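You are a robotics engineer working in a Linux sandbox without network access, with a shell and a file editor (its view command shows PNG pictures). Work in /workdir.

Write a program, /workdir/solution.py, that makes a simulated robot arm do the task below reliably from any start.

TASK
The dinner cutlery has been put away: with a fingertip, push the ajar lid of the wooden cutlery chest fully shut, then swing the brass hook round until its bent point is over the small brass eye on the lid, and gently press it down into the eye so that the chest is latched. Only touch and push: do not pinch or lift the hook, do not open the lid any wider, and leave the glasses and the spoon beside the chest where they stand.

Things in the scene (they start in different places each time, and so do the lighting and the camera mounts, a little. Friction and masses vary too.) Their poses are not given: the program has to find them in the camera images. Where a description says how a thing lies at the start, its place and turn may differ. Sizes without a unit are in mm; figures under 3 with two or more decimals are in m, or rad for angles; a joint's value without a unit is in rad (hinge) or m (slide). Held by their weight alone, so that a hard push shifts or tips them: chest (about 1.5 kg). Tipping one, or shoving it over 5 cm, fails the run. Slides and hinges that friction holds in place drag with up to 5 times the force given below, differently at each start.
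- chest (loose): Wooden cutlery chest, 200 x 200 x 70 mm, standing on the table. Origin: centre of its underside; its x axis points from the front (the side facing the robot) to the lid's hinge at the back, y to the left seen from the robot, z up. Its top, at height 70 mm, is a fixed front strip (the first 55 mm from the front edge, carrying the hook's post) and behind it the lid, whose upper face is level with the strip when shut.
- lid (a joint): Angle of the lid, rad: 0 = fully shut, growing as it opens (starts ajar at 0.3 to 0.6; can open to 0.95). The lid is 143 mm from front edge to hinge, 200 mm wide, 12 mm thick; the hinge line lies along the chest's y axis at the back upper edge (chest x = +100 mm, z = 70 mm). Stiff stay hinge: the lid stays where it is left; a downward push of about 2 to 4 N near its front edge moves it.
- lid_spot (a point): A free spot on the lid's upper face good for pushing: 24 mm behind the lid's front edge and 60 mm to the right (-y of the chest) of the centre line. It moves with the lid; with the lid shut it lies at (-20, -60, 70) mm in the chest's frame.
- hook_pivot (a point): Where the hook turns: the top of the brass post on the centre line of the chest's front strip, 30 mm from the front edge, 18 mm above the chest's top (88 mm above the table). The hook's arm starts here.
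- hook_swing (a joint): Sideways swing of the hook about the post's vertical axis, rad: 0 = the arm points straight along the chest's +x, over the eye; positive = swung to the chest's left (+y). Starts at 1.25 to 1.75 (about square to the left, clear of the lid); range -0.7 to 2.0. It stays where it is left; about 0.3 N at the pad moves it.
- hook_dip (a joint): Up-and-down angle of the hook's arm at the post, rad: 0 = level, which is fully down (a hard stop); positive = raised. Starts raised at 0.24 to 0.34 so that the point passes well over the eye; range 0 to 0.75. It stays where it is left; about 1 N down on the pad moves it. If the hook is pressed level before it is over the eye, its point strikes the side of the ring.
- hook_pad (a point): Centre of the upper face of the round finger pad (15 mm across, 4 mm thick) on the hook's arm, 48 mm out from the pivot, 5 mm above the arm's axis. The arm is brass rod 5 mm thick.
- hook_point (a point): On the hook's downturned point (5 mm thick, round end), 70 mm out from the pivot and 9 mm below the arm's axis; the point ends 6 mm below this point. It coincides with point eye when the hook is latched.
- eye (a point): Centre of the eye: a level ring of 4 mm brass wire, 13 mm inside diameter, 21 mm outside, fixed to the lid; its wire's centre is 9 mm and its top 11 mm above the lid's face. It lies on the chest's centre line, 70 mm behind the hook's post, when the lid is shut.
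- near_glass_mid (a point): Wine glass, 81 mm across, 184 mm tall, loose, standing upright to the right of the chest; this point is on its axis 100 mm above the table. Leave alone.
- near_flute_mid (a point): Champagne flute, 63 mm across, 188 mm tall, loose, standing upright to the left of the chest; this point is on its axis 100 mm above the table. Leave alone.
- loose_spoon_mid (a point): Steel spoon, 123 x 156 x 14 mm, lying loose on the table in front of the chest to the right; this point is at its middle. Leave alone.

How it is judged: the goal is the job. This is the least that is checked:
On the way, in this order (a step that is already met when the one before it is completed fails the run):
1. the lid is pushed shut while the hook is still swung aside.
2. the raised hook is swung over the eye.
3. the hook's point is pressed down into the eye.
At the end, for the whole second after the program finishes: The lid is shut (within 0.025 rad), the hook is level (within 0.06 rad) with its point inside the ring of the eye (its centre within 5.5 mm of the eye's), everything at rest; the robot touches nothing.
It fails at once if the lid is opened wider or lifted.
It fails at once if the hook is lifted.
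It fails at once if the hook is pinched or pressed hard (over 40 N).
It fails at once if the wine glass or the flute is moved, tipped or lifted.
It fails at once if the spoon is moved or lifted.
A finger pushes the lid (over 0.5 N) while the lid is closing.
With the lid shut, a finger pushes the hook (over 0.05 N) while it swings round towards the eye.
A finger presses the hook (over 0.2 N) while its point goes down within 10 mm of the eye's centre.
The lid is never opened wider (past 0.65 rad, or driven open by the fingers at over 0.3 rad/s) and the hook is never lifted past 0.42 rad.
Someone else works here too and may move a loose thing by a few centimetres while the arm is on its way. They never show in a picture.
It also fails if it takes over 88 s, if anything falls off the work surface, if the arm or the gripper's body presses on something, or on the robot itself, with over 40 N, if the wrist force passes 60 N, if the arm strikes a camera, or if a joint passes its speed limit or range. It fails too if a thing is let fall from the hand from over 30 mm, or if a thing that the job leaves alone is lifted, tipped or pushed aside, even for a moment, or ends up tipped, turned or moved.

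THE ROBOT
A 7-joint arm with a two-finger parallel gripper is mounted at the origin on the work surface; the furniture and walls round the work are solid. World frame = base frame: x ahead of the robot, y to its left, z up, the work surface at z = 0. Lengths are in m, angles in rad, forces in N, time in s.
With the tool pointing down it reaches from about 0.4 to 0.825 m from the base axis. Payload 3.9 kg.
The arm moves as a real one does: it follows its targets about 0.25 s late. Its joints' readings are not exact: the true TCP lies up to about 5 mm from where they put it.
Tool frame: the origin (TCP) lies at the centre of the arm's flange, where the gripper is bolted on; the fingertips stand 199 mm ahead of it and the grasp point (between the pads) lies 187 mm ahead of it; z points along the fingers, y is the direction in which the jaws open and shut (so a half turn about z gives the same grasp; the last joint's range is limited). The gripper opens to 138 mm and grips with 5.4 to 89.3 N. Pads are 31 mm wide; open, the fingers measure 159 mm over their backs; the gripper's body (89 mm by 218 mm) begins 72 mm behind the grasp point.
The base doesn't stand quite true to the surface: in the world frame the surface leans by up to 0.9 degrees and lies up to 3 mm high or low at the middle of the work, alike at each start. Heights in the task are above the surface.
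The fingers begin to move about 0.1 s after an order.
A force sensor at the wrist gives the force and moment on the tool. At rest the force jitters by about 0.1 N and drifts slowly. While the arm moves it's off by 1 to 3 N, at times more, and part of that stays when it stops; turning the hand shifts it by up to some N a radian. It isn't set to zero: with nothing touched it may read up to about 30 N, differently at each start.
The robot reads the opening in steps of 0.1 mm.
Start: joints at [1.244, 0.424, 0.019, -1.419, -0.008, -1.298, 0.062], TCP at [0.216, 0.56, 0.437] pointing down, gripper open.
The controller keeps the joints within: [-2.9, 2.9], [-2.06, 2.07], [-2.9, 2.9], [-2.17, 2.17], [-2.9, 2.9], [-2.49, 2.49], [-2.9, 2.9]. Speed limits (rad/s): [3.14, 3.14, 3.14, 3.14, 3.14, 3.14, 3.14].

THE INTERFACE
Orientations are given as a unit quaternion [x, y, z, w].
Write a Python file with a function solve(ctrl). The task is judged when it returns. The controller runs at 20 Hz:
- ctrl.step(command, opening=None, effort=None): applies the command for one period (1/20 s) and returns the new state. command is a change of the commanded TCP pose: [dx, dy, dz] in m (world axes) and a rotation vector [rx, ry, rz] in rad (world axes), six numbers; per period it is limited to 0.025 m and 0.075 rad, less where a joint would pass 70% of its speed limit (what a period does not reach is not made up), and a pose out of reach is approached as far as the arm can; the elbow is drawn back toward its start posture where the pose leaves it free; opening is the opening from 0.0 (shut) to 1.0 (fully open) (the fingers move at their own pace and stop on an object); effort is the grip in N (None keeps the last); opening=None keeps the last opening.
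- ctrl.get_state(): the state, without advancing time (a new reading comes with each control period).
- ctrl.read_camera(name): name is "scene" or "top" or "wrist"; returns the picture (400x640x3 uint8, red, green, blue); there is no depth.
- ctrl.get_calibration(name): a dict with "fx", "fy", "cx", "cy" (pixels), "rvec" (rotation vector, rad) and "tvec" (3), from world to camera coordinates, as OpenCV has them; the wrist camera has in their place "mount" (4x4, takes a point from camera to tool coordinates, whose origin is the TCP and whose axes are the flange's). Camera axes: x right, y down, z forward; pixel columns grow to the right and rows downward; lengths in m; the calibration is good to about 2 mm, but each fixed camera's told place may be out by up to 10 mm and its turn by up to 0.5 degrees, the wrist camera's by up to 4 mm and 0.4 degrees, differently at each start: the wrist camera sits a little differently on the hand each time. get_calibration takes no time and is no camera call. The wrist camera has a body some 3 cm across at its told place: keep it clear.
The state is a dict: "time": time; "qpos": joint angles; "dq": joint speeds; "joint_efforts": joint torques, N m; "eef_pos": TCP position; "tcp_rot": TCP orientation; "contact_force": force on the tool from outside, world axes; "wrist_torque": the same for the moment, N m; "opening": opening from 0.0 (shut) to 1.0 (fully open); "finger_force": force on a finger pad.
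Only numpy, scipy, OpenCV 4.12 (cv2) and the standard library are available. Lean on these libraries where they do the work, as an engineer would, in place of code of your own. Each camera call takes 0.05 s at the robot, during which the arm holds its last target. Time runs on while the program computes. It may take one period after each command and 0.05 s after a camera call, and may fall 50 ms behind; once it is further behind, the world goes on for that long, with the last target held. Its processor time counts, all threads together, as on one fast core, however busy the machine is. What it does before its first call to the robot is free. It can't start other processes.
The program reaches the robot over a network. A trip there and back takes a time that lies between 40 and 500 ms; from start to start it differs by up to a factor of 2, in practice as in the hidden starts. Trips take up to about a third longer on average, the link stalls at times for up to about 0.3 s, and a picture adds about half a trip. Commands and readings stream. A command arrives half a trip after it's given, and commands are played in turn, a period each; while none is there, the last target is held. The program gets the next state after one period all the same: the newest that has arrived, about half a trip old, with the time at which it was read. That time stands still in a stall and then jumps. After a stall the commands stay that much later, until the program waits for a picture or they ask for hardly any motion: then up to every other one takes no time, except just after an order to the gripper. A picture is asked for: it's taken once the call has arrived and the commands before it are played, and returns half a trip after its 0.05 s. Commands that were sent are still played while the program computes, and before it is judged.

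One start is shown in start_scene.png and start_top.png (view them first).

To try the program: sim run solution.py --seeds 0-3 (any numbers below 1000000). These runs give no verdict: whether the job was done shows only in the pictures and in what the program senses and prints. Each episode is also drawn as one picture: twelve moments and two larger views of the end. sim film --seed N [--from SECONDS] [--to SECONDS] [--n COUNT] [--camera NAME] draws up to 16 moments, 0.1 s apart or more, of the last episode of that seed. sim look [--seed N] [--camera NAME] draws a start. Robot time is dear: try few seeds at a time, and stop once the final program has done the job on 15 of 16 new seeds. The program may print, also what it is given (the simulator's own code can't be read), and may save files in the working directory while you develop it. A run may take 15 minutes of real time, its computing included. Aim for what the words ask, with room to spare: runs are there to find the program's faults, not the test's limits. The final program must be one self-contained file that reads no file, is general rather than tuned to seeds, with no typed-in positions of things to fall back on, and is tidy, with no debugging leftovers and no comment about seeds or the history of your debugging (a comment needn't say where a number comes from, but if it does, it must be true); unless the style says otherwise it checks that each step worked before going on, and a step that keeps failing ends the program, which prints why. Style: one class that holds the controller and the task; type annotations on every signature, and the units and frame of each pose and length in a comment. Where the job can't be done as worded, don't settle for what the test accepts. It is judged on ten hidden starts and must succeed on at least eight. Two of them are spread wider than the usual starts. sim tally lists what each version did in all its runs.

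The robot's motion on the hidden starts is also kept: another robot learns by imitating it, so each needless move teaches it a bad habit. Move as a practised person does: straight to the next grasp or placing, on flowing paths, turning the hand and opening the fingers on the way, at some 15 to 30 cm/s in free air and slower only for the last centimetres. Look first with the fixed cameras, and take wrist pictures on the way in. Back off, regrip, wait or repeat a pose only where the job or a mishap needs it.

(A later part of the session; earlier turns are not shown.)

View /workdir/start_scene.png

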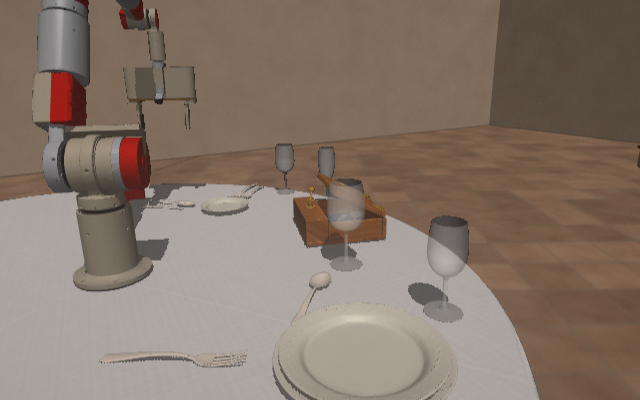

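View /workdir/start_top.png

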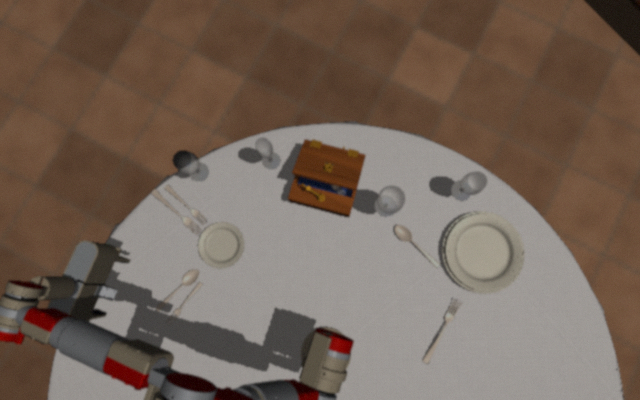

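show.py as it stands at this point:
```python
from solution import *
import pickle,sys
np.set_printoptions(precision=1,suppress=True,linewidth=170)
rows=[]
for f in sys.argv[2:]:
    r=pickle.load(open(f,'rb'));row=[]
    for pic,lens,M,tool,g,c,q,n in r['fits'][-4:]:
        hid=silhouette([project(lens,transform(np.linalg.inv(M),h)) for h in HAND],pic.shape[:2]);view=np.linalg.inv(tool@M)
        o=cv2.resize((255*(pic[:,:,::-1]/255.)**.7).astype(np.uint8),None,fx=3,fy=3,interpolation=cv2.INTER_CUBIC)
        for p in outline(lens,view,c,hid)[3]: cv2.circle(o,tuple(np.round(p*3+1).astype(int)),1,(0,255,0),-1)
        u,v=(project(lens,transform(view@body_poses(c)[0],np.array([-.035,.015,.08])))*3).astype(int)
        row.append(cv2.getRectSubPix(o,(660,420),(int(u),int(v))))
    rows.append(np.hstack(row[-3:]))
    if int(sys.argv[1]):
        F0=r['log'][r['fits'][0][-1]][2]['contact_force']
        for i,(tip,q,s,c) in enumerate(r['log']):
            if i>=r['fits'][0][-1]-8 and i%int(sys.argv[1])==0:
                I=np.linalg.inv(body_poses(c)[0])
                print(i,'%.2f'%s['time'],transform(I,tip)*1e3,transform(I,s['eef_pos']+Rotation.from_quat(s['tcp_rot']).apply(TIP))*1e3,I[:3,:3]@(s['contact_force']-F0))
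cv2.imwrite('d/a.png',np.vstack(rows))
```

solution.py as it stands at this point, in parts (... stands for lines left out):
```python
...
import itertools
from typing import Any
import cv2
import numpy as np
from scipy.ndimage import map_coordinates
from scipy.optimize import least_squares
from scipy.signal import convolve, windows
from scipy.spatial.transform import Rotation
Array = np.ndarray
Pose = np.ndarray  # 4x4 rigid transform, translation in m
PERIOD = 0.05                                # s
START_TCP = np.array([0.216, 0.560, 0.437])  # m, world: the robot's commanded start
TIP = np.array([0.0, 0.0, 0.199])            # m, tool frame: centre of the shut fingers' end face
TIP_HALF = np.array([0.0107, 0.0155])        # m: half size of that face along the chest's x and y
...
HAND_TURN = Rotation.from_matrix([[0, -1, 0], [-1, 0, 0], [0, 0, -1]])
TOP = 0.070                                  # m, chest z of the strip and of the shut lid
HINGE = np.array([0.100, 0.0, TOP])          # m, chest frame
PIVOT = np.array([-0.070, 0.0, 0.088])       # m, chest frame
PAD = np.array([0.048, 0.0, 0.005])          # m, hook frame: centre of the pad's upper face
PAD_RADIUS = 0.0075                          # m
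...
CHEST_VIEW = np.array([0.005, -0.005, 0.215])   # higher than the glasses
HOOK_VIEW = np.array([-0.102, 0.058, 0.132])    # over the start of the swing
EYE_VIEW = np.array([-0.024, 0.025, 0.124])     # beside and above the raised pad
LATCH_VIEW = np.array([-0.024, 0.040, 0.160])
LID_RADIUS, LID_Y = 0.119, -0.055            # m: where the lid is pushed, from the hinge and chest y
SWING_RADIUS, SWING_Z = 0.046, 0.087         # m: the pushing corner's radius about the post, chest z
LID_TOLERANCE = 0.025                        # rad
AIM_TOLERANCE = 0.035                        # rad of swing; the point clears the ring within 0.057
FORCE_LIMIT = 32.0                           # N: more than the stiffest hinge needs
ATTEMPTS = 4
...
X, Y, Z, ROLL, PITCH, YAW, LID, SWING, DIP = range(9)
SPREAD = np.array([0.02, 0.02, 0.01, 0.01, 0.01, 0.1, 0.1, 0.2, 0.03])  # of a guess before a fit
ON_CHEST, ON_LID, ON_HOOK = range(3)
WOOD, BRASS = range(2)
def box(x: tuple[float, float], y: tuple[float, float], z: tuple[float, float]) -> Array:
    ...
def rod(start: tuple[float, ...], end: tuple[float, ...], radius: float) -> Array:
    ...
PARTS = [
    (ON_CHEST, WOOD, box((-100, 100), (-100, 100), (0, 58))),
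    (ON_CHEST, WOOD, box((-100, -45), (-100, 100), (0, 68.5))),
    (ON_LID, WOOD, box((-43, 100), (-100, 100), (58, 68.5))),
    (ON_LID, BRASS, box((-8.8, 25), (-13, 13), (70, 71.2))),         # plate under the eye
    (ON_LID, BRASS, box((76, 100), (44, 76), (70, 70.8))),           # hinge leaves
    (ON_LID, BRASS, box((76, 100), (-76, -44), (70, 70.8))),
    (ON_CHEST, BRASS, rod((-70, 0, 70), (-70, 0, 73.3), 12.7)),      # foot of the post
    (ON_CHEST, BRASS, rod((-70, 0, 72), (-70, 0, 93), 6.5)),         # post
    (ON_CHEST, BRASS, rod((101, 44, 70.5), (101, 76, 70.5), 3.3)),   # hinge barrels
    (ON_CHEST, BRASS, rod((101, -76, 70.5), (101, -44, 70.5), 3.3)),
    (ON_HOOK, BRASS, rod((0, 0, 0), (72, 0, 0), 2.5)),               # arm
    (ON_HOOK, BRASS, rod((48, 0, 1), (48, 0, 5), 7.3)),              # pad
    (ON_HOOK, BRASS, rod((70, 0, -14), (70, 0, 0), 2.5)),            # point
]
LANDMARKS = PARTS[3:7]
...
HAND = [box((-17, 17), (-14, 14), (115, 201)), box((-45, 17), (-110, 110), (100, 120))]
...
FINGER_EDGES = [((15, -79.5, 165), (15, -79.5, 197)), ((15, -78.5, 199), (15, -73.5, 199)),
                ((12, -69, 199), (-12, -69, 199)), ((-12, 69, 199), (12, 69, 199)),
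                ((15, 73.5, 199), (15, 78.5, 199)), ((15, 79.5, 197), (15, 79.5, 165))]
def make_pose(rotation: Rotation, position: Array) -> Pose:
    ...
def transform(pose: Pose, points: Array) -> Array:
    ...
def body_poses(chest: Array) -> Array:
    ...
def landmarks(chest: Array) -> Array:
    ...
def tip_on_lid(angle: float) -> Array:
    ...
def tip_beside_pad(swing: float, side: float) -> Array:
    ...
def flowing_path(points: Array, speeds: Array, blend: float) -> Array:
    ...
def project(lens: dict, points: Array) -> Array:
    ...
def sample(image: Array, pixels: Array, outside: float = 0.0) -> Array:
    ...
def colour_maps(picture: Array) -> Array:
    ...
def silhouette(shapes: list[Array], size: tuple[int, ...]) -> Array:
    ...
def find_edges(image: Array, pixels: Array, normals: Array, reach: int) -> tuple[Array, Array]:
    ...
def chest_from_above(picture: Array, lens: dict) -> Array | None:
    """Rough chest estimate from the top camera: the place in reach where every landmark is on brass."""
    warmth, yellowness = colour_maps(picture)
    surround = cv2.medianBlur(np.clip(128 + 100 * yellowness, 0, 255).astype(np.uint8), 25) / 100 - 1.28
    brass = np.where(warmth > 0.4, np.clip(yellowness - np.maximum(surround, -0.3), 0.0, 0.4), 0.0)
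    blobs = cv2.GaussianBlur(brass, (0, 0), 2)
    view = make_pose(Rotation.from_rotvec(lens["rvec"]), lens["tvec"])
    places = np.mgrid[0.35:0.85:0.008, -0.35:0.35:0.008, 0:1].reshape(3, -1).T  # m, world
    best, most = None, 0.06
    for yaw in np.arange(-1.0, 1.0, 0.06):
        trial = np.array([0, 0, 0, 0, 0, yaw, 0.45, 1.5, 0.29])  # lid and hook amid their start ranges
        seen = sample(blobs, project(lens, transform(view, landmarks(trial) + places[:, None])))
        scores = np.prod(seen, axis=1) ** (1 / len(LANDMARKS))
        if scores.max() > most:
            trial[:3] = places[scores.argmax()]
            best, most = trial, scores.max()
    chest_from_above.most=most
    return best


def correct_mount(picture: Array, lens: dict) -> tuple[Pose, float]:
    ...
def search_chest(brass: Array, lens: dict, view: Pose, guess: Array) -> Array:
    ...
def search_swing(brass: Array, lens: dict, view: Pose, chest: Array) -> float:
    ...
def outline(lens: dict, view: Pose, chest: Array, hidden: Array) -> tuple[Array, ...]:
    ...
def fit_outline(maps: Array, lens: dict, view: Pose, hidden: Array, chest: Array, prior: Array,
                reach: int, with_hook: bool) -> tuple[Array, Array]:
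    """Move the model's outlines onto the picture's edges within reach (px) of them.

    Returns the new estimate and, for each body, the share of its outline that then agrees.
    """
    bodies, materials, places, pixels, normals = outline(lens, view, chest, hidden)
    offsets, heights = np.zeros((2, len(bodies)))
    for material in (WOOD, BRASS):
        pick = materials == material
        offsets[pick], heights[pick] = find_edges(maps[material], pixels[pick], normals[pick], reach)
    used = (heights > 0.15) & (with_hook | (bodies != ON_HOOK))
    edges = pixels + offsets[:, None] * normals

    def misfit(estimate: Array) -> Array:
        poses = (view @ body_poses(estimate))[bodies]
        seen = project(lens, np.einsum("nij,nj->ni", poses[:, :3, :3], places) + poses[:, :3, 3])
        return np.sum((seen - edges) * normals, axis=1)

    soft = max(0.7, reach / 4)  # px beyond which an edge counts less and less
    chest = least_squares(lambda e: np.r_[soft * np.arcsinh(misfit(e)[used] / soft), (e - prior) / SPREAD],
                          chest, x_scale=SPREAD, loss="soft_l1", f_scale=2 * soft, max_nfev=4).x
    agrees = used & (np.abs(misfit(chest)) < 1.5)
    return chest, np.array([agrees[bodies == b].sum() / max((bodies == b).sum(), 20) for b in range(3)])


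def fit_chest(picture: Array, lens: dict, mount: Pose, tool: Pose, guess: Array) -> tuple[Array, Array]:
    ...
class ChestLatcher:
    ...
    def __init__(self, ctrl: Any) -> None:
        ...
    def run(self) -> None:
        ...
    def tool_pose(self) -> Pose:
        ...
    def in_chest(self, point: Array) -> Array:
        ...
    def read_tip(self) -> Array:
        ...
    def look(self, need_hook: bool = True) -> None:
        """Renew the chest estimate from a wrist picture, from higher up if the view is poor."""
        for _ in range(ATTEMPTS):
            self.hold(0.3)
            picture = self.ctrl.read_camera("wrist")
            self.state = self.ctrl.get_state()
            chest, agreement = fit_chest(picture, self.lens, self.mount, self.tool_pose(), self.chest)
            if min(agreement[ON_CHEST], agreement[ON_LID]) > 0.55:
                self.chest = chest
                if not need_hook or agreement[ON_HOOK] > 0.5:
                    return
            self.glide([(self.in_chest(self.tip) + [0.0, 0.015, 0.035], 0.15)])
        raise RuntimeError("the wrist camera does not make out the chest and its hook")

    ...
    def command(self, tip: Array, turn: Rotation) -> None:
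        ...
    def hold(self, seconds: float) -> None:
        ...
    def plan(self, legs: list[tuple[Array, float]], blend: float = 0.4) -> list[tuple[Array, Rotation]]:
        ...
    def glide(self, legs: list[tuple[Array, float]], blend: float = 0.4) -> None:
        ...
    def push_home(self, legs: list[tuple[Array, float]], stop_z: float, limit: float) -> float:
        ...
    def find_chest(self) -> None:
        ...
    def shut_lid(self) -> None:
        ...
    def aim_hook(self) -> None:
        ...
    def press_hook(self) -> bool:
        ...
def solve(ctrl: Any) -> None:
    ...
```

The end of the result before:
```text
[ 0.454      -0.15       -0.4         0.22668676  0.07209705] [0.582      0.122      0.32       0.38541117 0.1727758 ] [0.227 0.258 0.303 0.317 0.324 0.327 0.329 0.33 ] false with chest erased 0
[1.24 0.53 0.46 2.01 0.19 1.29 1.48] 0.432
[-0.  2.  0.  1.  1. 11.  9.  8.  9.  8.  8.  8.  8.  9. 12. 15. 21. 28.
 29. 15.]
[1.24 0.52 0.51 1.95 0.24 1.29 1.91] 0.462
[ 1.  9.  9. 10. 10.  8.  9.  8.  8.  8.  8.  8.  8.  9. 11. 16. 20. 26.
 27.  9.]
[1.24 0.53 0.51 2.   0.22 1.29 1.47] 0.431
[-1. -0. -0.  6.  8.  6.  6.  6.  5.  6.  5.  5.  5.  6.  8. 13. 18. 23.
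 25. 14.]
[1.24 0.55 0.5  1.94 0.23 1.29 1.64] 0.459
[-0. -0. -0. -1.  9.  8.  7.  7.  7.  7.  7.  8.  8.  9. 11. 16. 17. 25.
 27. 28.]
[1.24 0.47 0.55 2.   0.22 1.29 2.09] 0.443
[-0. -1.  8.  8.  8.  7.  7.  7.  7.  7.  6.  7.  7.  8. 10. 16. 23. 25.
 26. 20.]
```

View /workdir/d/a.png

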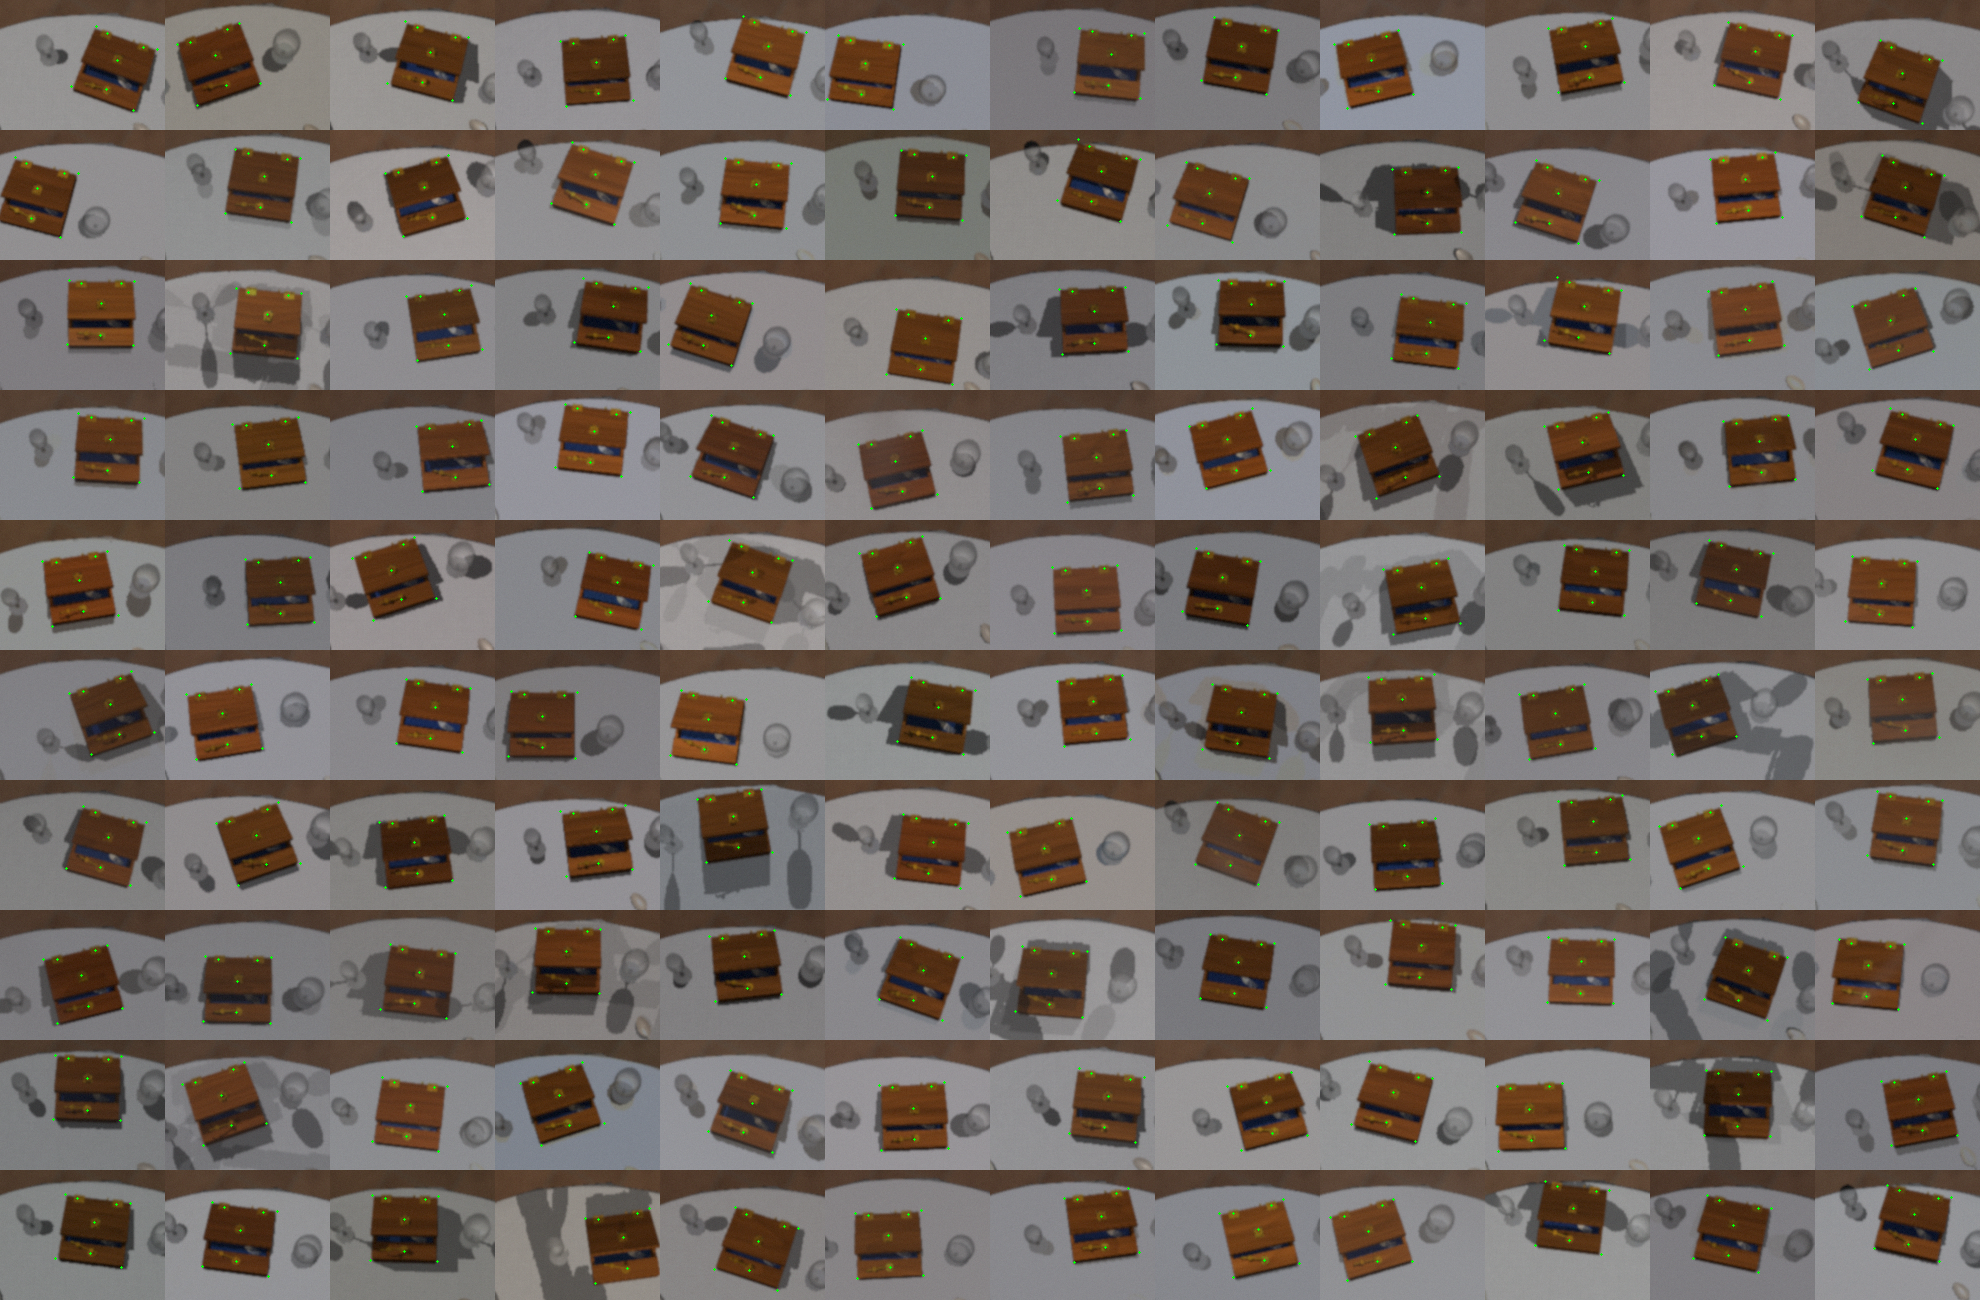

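```bash
cd /workdir; python3 - <<'E'
s=open('solution.py').read()
def rep(a,b):
    global s
    assert s.count(a)==1,a
    s=s.replace(a,b)
rep("    chest_from_above.most=most\n","")
rep('''            self.state = self.ctrl.get_state()
            chest, agreement''','''            self.state = self.ctrl.get_state()
            tip = transform(self.tool_pose(), TIP)  # m, world
            if np.linalg.norm(tip - self.tip) > 0.008 and np.abs(self.state["dq"]).max() < 0.04:
                self.tip = tip  # at rest elsewhere: the controller has cut a command short
            chest, agreement''')
open('solution.py','w').write(s)
E
cat solution.py devtail.py > dev.py; sim run dev.py --seeds 41,79,106,111
```

```text
seed 41: ran (19.42 s, 0.26 s of it while the program computed)
  peaks (forces smoothed over 0.04 s; joint_speed as a share of its limit): {'wrist_N': 28.31, 'joint_speed': 0.19}
  printed:
    mount [-1.1  1.7  4.3] 1.0
    top [518.  18. 260.]
    t=4.4 [ 528.7   22.1    0.     6.    -8.8  233.2  556.7 1429.6  272.8] [95. 97. 97.] cpu 0.12
      push height 0.8
    t=9.6 [ 526.8   21.3   -0.6    8.2   -8.7  230.3   -4.6 1421.5  264.5] [98. 96. 98.] cpu 0.13
    t=13.7 [527.4  23.2  -0.2  11.5  -7.7 235.4   0.7   4.6 276.1] [97. 96. 92.] cpu 0.12
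      push height 0.2
    t=18.0 [527.2  22.   -0.2  10.3  -8.3 232.4  -2.3  -1.6   2.9] [100.  96. 100.] cpu 0.07
    The chest is shut and latched.
    d/r_5461821307.pkl
seed 79: ran (18.19 s, 0.31 s of it while the program computed)
  peaks (forces smoothed over 0.04 s; joint_speed as a share of its limit): {'wrist_N': 21.53, 'joint_speed': 0.22}
  printed:
    mount [ 3.5  2.8 -0.3] 1.0
    top [ 566.  -22. -340.]
    t=4.3 [ 579.1  -21.8    0.4    0.9  -15.4 -325.5  330.9 1314.2  276.8] [95. 95. 95.] cpu 0.08
      push height 0.8
    t=8.6 [ 578.   -21.7    0.1    3.2  -15.  -325.7   -2.1 1307.3  258.1] [98. 95. 96.] cpu 0.10
    t=12.6 [ 578.7  -22.8    0.2    4.9  -17.5 -326.2    3.5   10.8  263.7] [97. 96. 98.] cpu 0.12
      push height 0.4
    t=16.8 [ 579.   -23.3    0.5    3.9  -16.6 -328.4   -2.5  -59.4    4.3] [ 99.  95. 100.] cpu 0.07
    The chest is shut and latched.
    d/r_5459754413.pkl
seed 106: ran (18.74 s, 0.26 s of it while the program computed)
  peaks (forces smoothed over 0.04 s; joint_speed as a share of its limit): {'wrist_N': 24.7, 'joint_speed': 0.17}
  printed:
    mount [0.4 1.6 2.5] 1.0
    top [566. -54. -40.]
    t=4.4 [ 572.2  -45.2   -0.3    2.   -15.8  -21.1  591.6 1323.8  255.9] [95. 88. 83.] cpu 0.10
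      push height 1.3
    t=9.3 [ 570.4  -45.3    0.7    3.2  -15.2  -23.    -2.3 1317.   225.4] [95. 86. 59.] cpu 0.07
    t=13.2 [571.  -46.    0.4   5.1 -17.5 -22.9   1.8  -0.9 250.1] [97. 93. 95.] cpu 0.11
      push height 0.0
    t=17.4 [570.9 -45.6   0.6   3.6 -17.  -22.8  -1.4 -24.1  -2.4] [ 96.  94. 100.] cpu 0.07
    The chest is shut and latched.
    d/r_5458888367.pkl
seed 111: ran (18.89 s, 0.35 s of it while the program computed)
  peaks (forces smoothed over 0.04 s; joint_speed as a share of its limit): {'wrist_N': 27.0, 'joint_speed': 0.19}
  printed:
    mount [2.  1.  1.7] 1.0
    top [ 518. -142.   80.]
    t=4.6 [ 524.9 -132.5   -2.2   -1.4  -13.1  120.6  534.  1315.7  276.2] [96. 95. 96.] cpu 0.07
      push height 2.2
    t=9.3 [ 523.5 -131.6   -0.4    1.3  -14.5  117.6   -2.7 1296.9  265.9] [98. 97. 96.] cpu 0.09
    t=13.2 [ 524.3 -131.6   -0.5    3.2  -15.9  120.2    1.7  -12.4  300.7] [97. 95. 98.] cpu 0.07
      push height 0.5
    t=17.5 [ 523.7 -131.6    0.2    3.1  -14.4  118.5   -1.9  -22.2    5.7] [ 99.  97. 100.] cpu 0.09
    The chest is shut and latched.
    d/r_5456428322.pkl
seed 41 drawn, picture: /workdir/pics/film_14_41.png
seed 79 drawn, picture: /workdir/pics/film_14_79.png
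seed 106 drawn, picture: /workdir/pics/film_14_106.png
seed 111 drawn, picture: /workdir/pics/film_14_111.png
4 run
```

```bash
cd /workdir; python3 show.py 2 d/r_5459754413.pkl | tail -42; python3 show.py 2 d/r_5458888367.pkl | tail -42;python3 show.py 0 d/r_5461821307.pkl d/r_5459754413.pkl d/r_5458888367.pkl d/r_5456428322.pkl
```

View /workdir/d/a.png

```text
218 12.05 [-24.  25. 124.] [-31.4  33.1 115.6] [0.5 0.2 0.1]
220 12.14 [-24.  25. 124.] [-28.5  30.2 119.9] [0.2 0.4 0.3]
222 12.68 [-24.8  26.  123.9] [-23.8  24.  123.7] [-0.3  0.1  0.3]
224 12.79 [-24.8  25.  123.7] [-23.9  24.4 124. ] [-0.5  0.5  0.1]
226 12.89 [-24.6  22.  123.2] [-23.9  24.4 124.1] [-0.6  0.4  0.2]
228 12.99 [-24.4  17.5 122.5] [-23.9  24.5 124.2] [-0.3  0.3  0.2]
230 13.09 [-24.2  12.8 121.5] [-23.9  24.7 124.4] [-0.1  0.6 -0. ]
232 13.19 [-24.1   9.7 119.7] [-23.8  24.7 124.7] [-0.2  0.4 -0.3]
234 13.28 [-24.    8.6 116.8] [-22.8  24.7 125.1] [0.3 0.3 0. ]
236 13.38 [-24.    8.5 113.3] [-21.8  19.2 124.3] [0.5 0.1 0.2]
238 13.49 [-24.    8.5 109.8] [-22.   12.4 121.9] [0.3 0.1 0.1]
240 13.57 [-24.    8.5 106.3] [-21.5   8.1 120.3] [ 0.7 -0.2 -0.1]
242 13.68 [-24.    8.5 103. ] [-21.3   6.  118.6] [-0.5 -0.6 -0.2]
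244 13.79 [-24.    8.5 100.2] [-22.    8.  115.6] [0.2 0.3 0.1]
246 13.89 [-24.    8.5  98.3] [-23.2   9.8 111.1] [0.2 0.  0.8]
248 13.99 [-24.    8.5  96.7] [-23.   10.9 107.6] [0.2 0.  4.2]
250 14.09 [-24.    8.5  95.3] [-22.1  10.6 104.3] [2.  0.9 4.1]
252 14.18 [-24.    8.5  94.4] [-21.6  10.4 101.9] [3.4 1.5 3.9]
254 14.28 [-24.    8.5  94. ] [-21.2   9.6  99.9] [4.4 1.6 4.1]
256 14.37 [-24.    8.5  94. ] [-21.5   8.   98. ] [4.3 1.3 4.3]
258 14.49 [-24.    8.5  93.8] [-21.9   6.4  95.9] [4.3 2.3 4.4]
260 14.59 [-24.    8.5  93.3] [-22.7   6.4  95. ] [3.9 0.7 3.8]
262 14.69 [-24.    8.5  92.8] [-22.8   6.3  94.6] [3.7 1.4 4.2]
264 14.78 [-24.    8.5  92.3] [-22.8   6.3  94.2] [3.7 1.1 4.3]
266 14.89 [-24.    8.5  91.8] [-22.8   6.3  93.8] [3.9 1.3 4.7]
268 14.99 [-24.    8.5  91.3] [-22.8   6.3  93.7] [4.2 0.3 6.4]
270 15.08 [-24.1   8.5  90.8] [-22.8   6.3  93.5] [3.9 0.3 7.8]
272 15.19 [-24.1   8.5  90.6] [-22.7   6.3  93.3] [3.1 0.5 9.1]
274 15.28 [-24.1   8.5  91.4] [-22.7   6.3  93.1] [ 2.7  0.5 10.7]
276 15.39 [-24.    8.5  93.8] [-22.7   6.3  92.9] [ 2.4  0.5 11.9]
278 15.48 [-24.    8.5  98. ] [-22.7   6.3  92.9] [ 2.3  0.5 12.4]
280 15.58 [-24.    8.5 104.7] [-22.7   6.4  92.9] [ 2.1  0.4 12.6]
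282 15.68 [-24.    9.3 114.7] [-22.7   6.3  92.9] [ 2.6  0.8 12.2]
284 15.78 [-24.   13.3 126.2] [-22.9   6.3  93. ] [5.7 2.  9.9]
286 15.88 [-24.   21.2 137.8] [-28.2   5.7  93.7] [ 2.5 -0.4  2. ]
288 15.99 [-24.   30.3 148.6] [-35.3   5.7 100.9] [-0.2 -0.9 -3.7]
290 16.07 [-24.   37.  156.4] [-29.6   9.  110.7] [-0.2 -0.  -1.2]
292 16.18 [-24.   39.6 159.6] [-25.4  16.  126.4] [ 0.5 -0.2 -0.8]
294 16.27 [-24.  40. 160.] [-24.5  23.3 137.5] [-0.5  0.7  0.2]
296 16.38 [-24.  40. 160.] [-24.   31.6 148.2] [-1.1  0.2  0.8]
298 16.48 [-24.  40. 160.] [-24.8  38.4 154.3] [ 0.3  0.4 -0.4]
300 16.58 [-24.  40. 160.] [-25.8  43.3 157.4] [-0.5  1.3  0.2]
230 12.73 [-24.  25. 124.] [-26.6  29.4 122. ] [-0.2  0.4  0.9]
232 12.83 [-24.  25. 124.] [-24.9  26.4 124. ] [-0.5 -0.1  0.5]
234 13.28 [-24.3  25.6 124.3] [-23.8  23.6 125.8] [0.2 0.3 0.4]
236 13.38 [-24.3  23.7 123.9] [-23.8  23.9 125.8] [-0.1  0.5  0.2]
238 13.47 [-24.2  19.7 123.2] [-23.8  24.3 125.8] [-0.3  0.3  0.4]
240 13.57 [-24.1  14.9 122.3] [-23.7  24.5 125.8] [-0.4 -0.2  0.4]
242 13.68 [-24.1  10.8 120.9] [-23.9  25.  125. ] [-1.  -0.1  0.1]
244 13.78 [-24.    8.5 118.6] [-24.1  25.  124.2] [-0.4  0.1  0.8]
246 13.88 [-24.    8.  115.4] [-23.4  19.6 123.2] [-0.1 -0.7 -0.5]
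248 13.97 [-24.    8.  111.9] [-22.8  13.7 122.1] [-0.8 -0.4  0.3]
250 14.07 [-24.    8.  108.4] [-21.6   8.2 120.6] [-0.4 -0.3  0.3]
252 14.18 [-24.   8. 105.] [-20.1   4.5 118.7] [-0.5 -1.5  0.7]
254 14.28 [-24.    8.  101.8] [-21.1   6.3 115. ] [-0.3 -0.4  0. ]
256 14.38 [-24.    8.   99.3] [-22.    7.9 111.2] [-0.3  0.6  0.9]
258 14.47 [-24.    8.   97.6] [-22.5   9.2 107.9] [-0.5 -0.   2. ]
260 14.58 [-24.    8.   96.1] [-21.6   9.1 104.9] [ 1.1 -0.8  3.6]
262 14.68 [-24.    8.   94.9] [-21.2   9.1 102.6] [ 2.4 -0.2  4.1]
264 14.78 [-24.    8.   94.2] [-21.2   9.1 100.2] [ 3.6 -0.7  3.9]
266 14.88 [-24.   8.  94.] [-22.6   9.1  98. ] [2.9 0.3 3.7]
268 14.98 [-24.   8.  94.] [-23.2   8.7  96.2] [2.2 0.8 3.1]
270 15.08 [-24.    8.   93.5] [-23.5   8.3  95.1] [2.2 0.7 2.8]
272 15.18 [-24.   8.  93.] [-23.8   8.   94.6] [1.9 1.  2.9]
274 15.28 [-24.    8.   92.5] [-23.8   7.8  94.2] [2.  0.8 3.2]
276 15.38 [-24.    7.9  92. ] [-23.7   7.8  93.9] [2.1 0.8 2.9]
278 15.47 [-24.    7.9  91.5] [-23.7   7.8  93.6] [1.7 0.9 4.1]
280 15.56 [-24.1   7.9  91. ] [-23.7   7.8  93.4] [1.5 1.  5.5]
282 15.68 [-24.1   7.9  90.5] [-23.7   7.7  93.1] [1.  0.7 7.6]
284 15.77 [-24.1   7.9  90.3] [-23.6   7.7  92.9] [0.3 1.1 9. ]
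286 15.88 [-24.1   7.9  91.1] [-23.6   7.6  92.7] [-0.1  1.  10.9]
288 15.97 [-24.    7.9  93.5] [-23.6   7.5  92.6] [-0.4  1.  12.1]
290 16.07 [-24.    8.   97.6] [-23.6   7.4  92.5] [-0.4  1.2 12.4]
292 16.18 [-24.    8.  104.2] [-23.6   7.4  92.5] [-0.4  1.1 12.6]
294 16.27 [-24.    8.6 114. ] [-23.6   7.4  92.6] [ 1.   1.  11.7]
296 16.38 [-24.   12.4 125.5] [-23.8   7.4  92.8] [5.2 0.1 8.1]
298 16.48 [-24.   20.2 136.9] [-31.5   7.5  94.5] [-1.3 -0.3 -1.8]
300 16.57 [-24.   29.5 147.8] [-33.9   7.5 102.2] [-1.8  0.9 -0.3]
302 16.68 [-24.   36.5 156. ] [-26.1   7.7 115.5] [ 0.1 -0.2  0.7]
304 16.78 [-24.   39.5 159.5] [-25.6  10.2 129.3] [-1.6 -2.4  0.2]
306 16.88 [-24.  40. 160.] [-24.2  21.1 139.9] [ 0.1 -0.7  0.5]
308 16.97 [-24.  40. 160.] [-23.7  32.9 148.5] [ 0.2 -0.1  0.9]
310 17.07 [-24.  40. 160.] [-23.5  39.9 154.9] [-0.   0.6  0.6]
312 17.18 [-24.  40. 160.] [-23.8  40.  157.8] [0.1 0.8 0.1]
```

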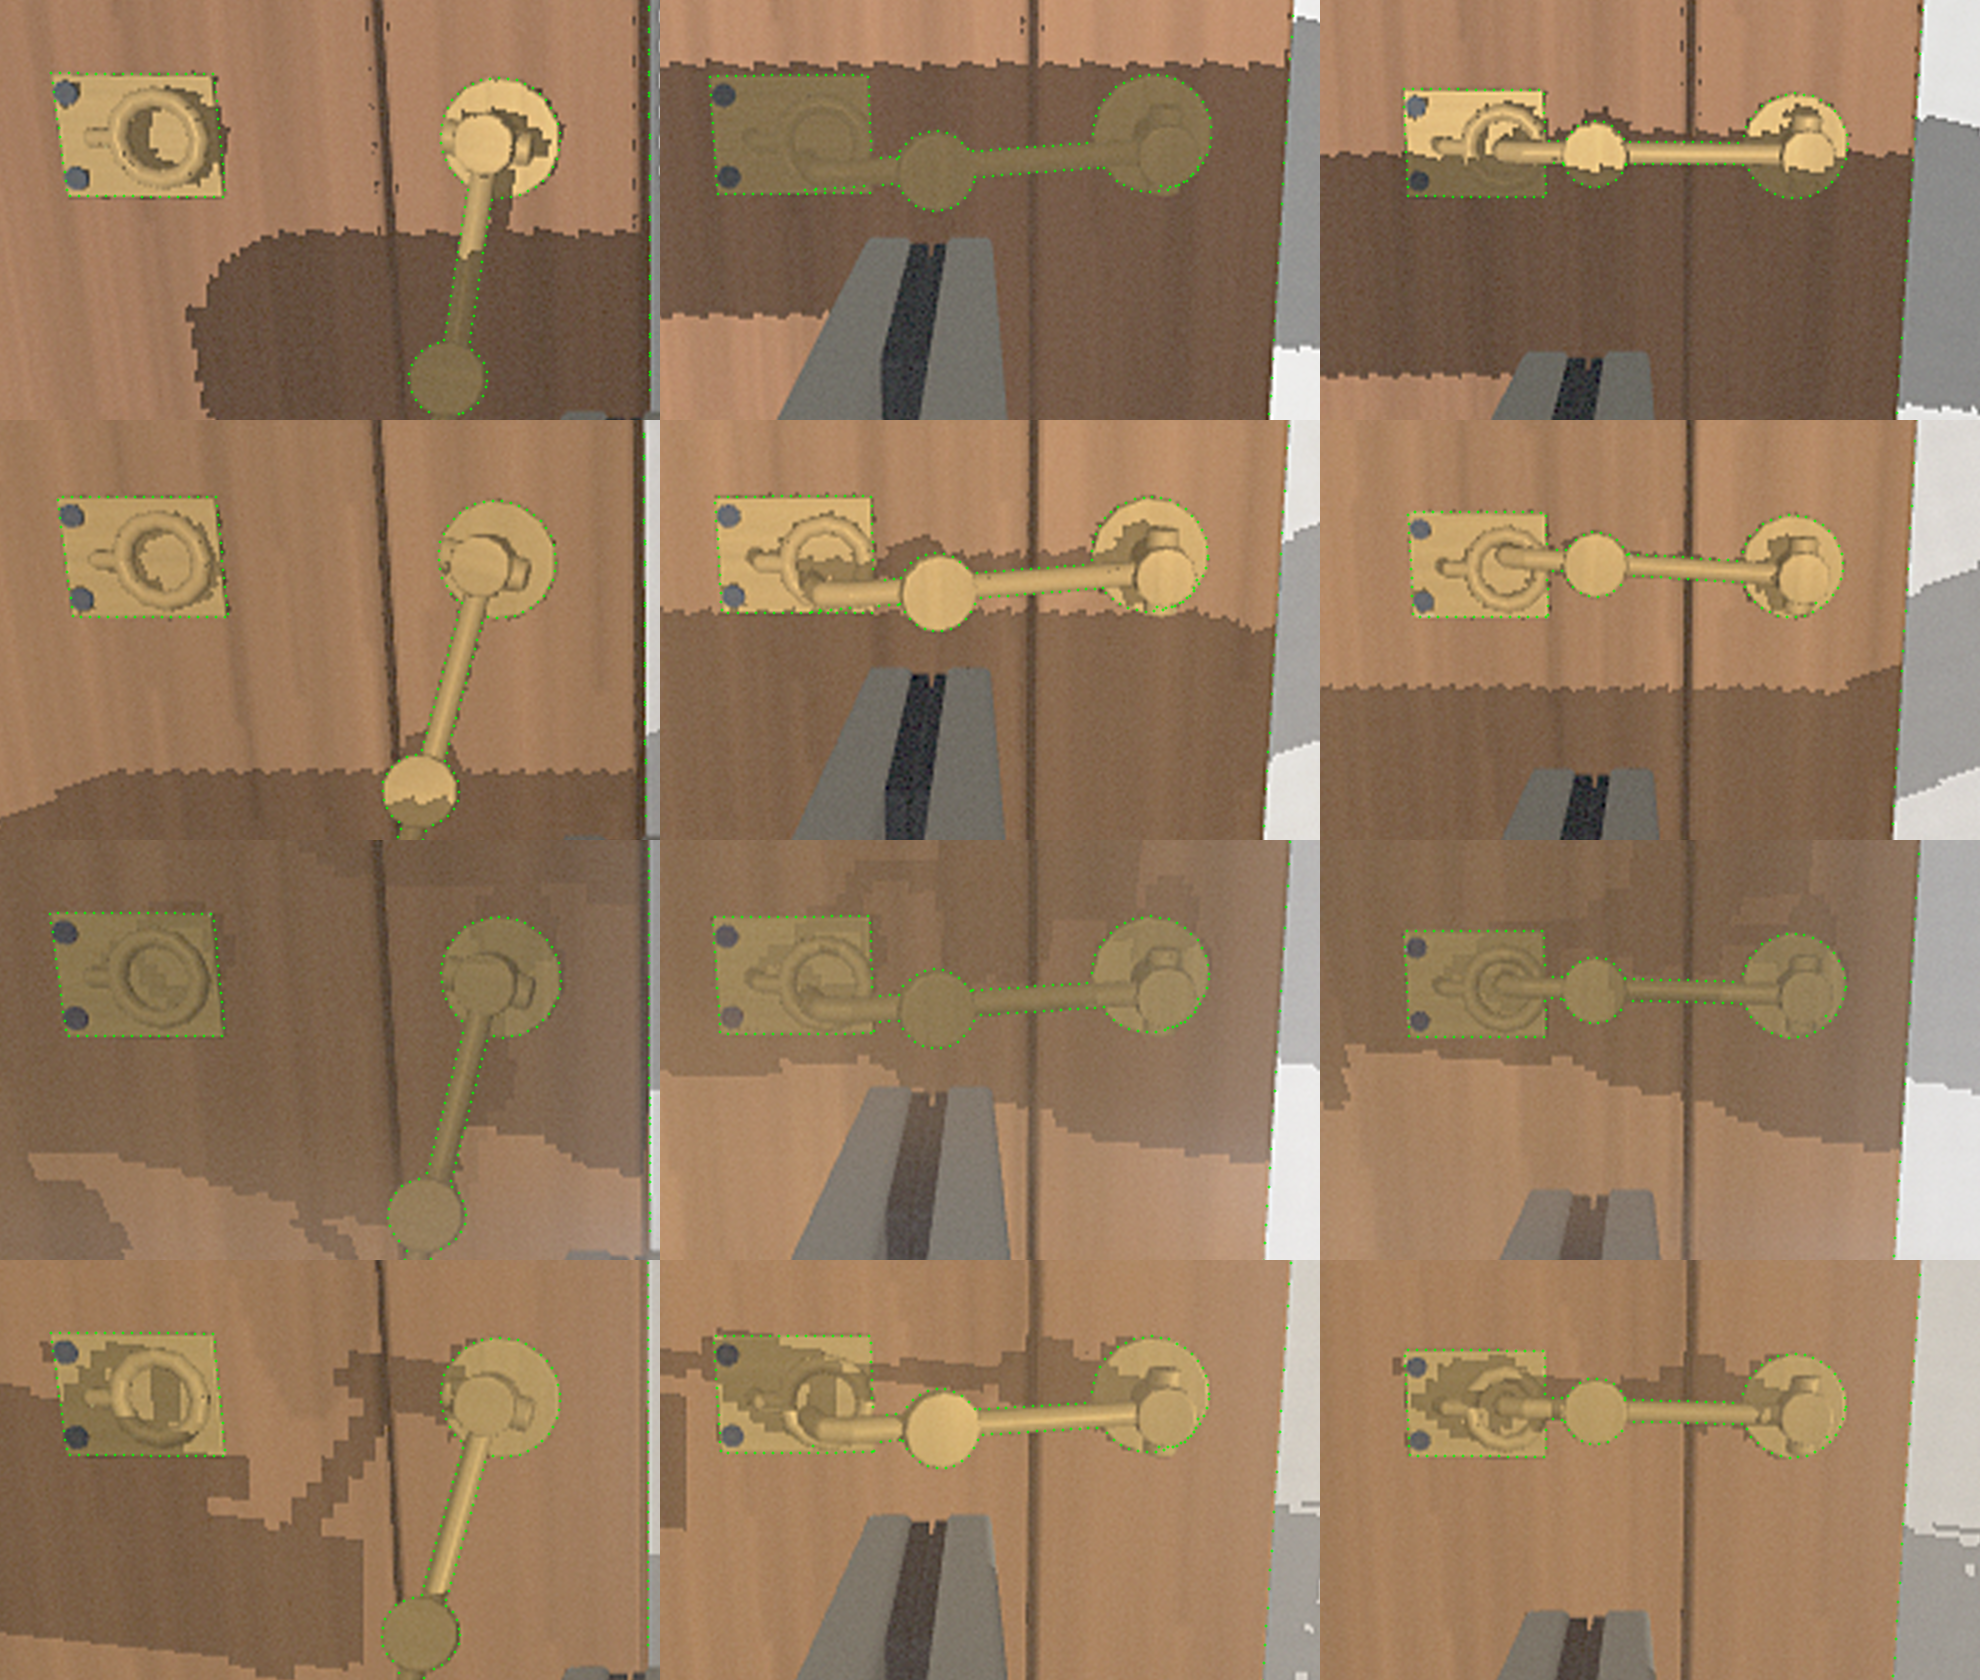

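```bash
cd /workdir; sed -i 's/heights > 0.15/heights > 0.11/' solution.py; cat > t5.py <<'E'
import solution as S
from solution import *
import pickle,glob
np.set_printoptions(precision=0,suppress=True,linewidth=170)
H=list(S.HAND)
for f in sorted(glob.glob('d/r_5*')):
    r=pickle.load(open(f,'rb'))
    if len(r['fits'])<4: continue
    pic,lens,M,tool,g,c,q,n=r['fits'][2];S.HAND=H
    a,qa=fit_chest(pic,lens,M,tool,g);o=[a[7:]*1e3,qa*100]
    for ex in (13,16):
        S.HAND=[box((-17,17+ex),(-14,14),(115,201)),H[1]];p=pic.copy()
        p[silhouette([project(lens,transform(np.linalg.inv(M),box((-15,15+ex),(-11,11),(115,199))))],(400,640))>0]=(70,70,64)
        a,qa=fit_chest(p,lens,M,tool,g);o+=[a[7:]*1e3,qa*100]
    S.HAND=H;print(*o,fit_chest(*r['fits'][1][:5])[1]*100)
E
python3 t5.py
```

```text
[ 35. 234.] [ 98.  97. 100.] [ 33. 242.] [ 98.  97. 100.] [ 35. 233.] [ 98.  97. 100.] [98. 98. 96.]
[ 24. 321.] [97. 97. 96.] [ 25. 325.] [97. 97. 95.] [ 27. 321.] [97. 97. 97.] [98. 97. 95.]
[ 27. 237.] [ 97.  97. 100.] [ 25. 245.] [97. 97. 97.] [ 20. 249.] [ 97.  97. 100.] [ 98.  97. 100.]
[-12. 300.] [97. 97. 98.] [-11. 310.] [96. 97. 95.] [-11. 304.] [ 96.  97. 100.] [98. 97. 98.]
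[ -2. 249.] [96. 97. 98.] [ -2. 254.] [ 96.  97. 100.] [-34. 235.] [96. 97. 54.] [96. 95. 93.]
[ 10. 266.] [ 97.  97. 100.] [  9. 272.] [ 98.  97. 100.] [  9. 270.] [ 98.  97. 100.] [98. 98. 96.]
[  5. 276.] [97. 98. 92.] [  2. 282.] [ 97.  97. 100.] [  4. 265.] [97. 98. 95.] [98. 98. 98.]
```

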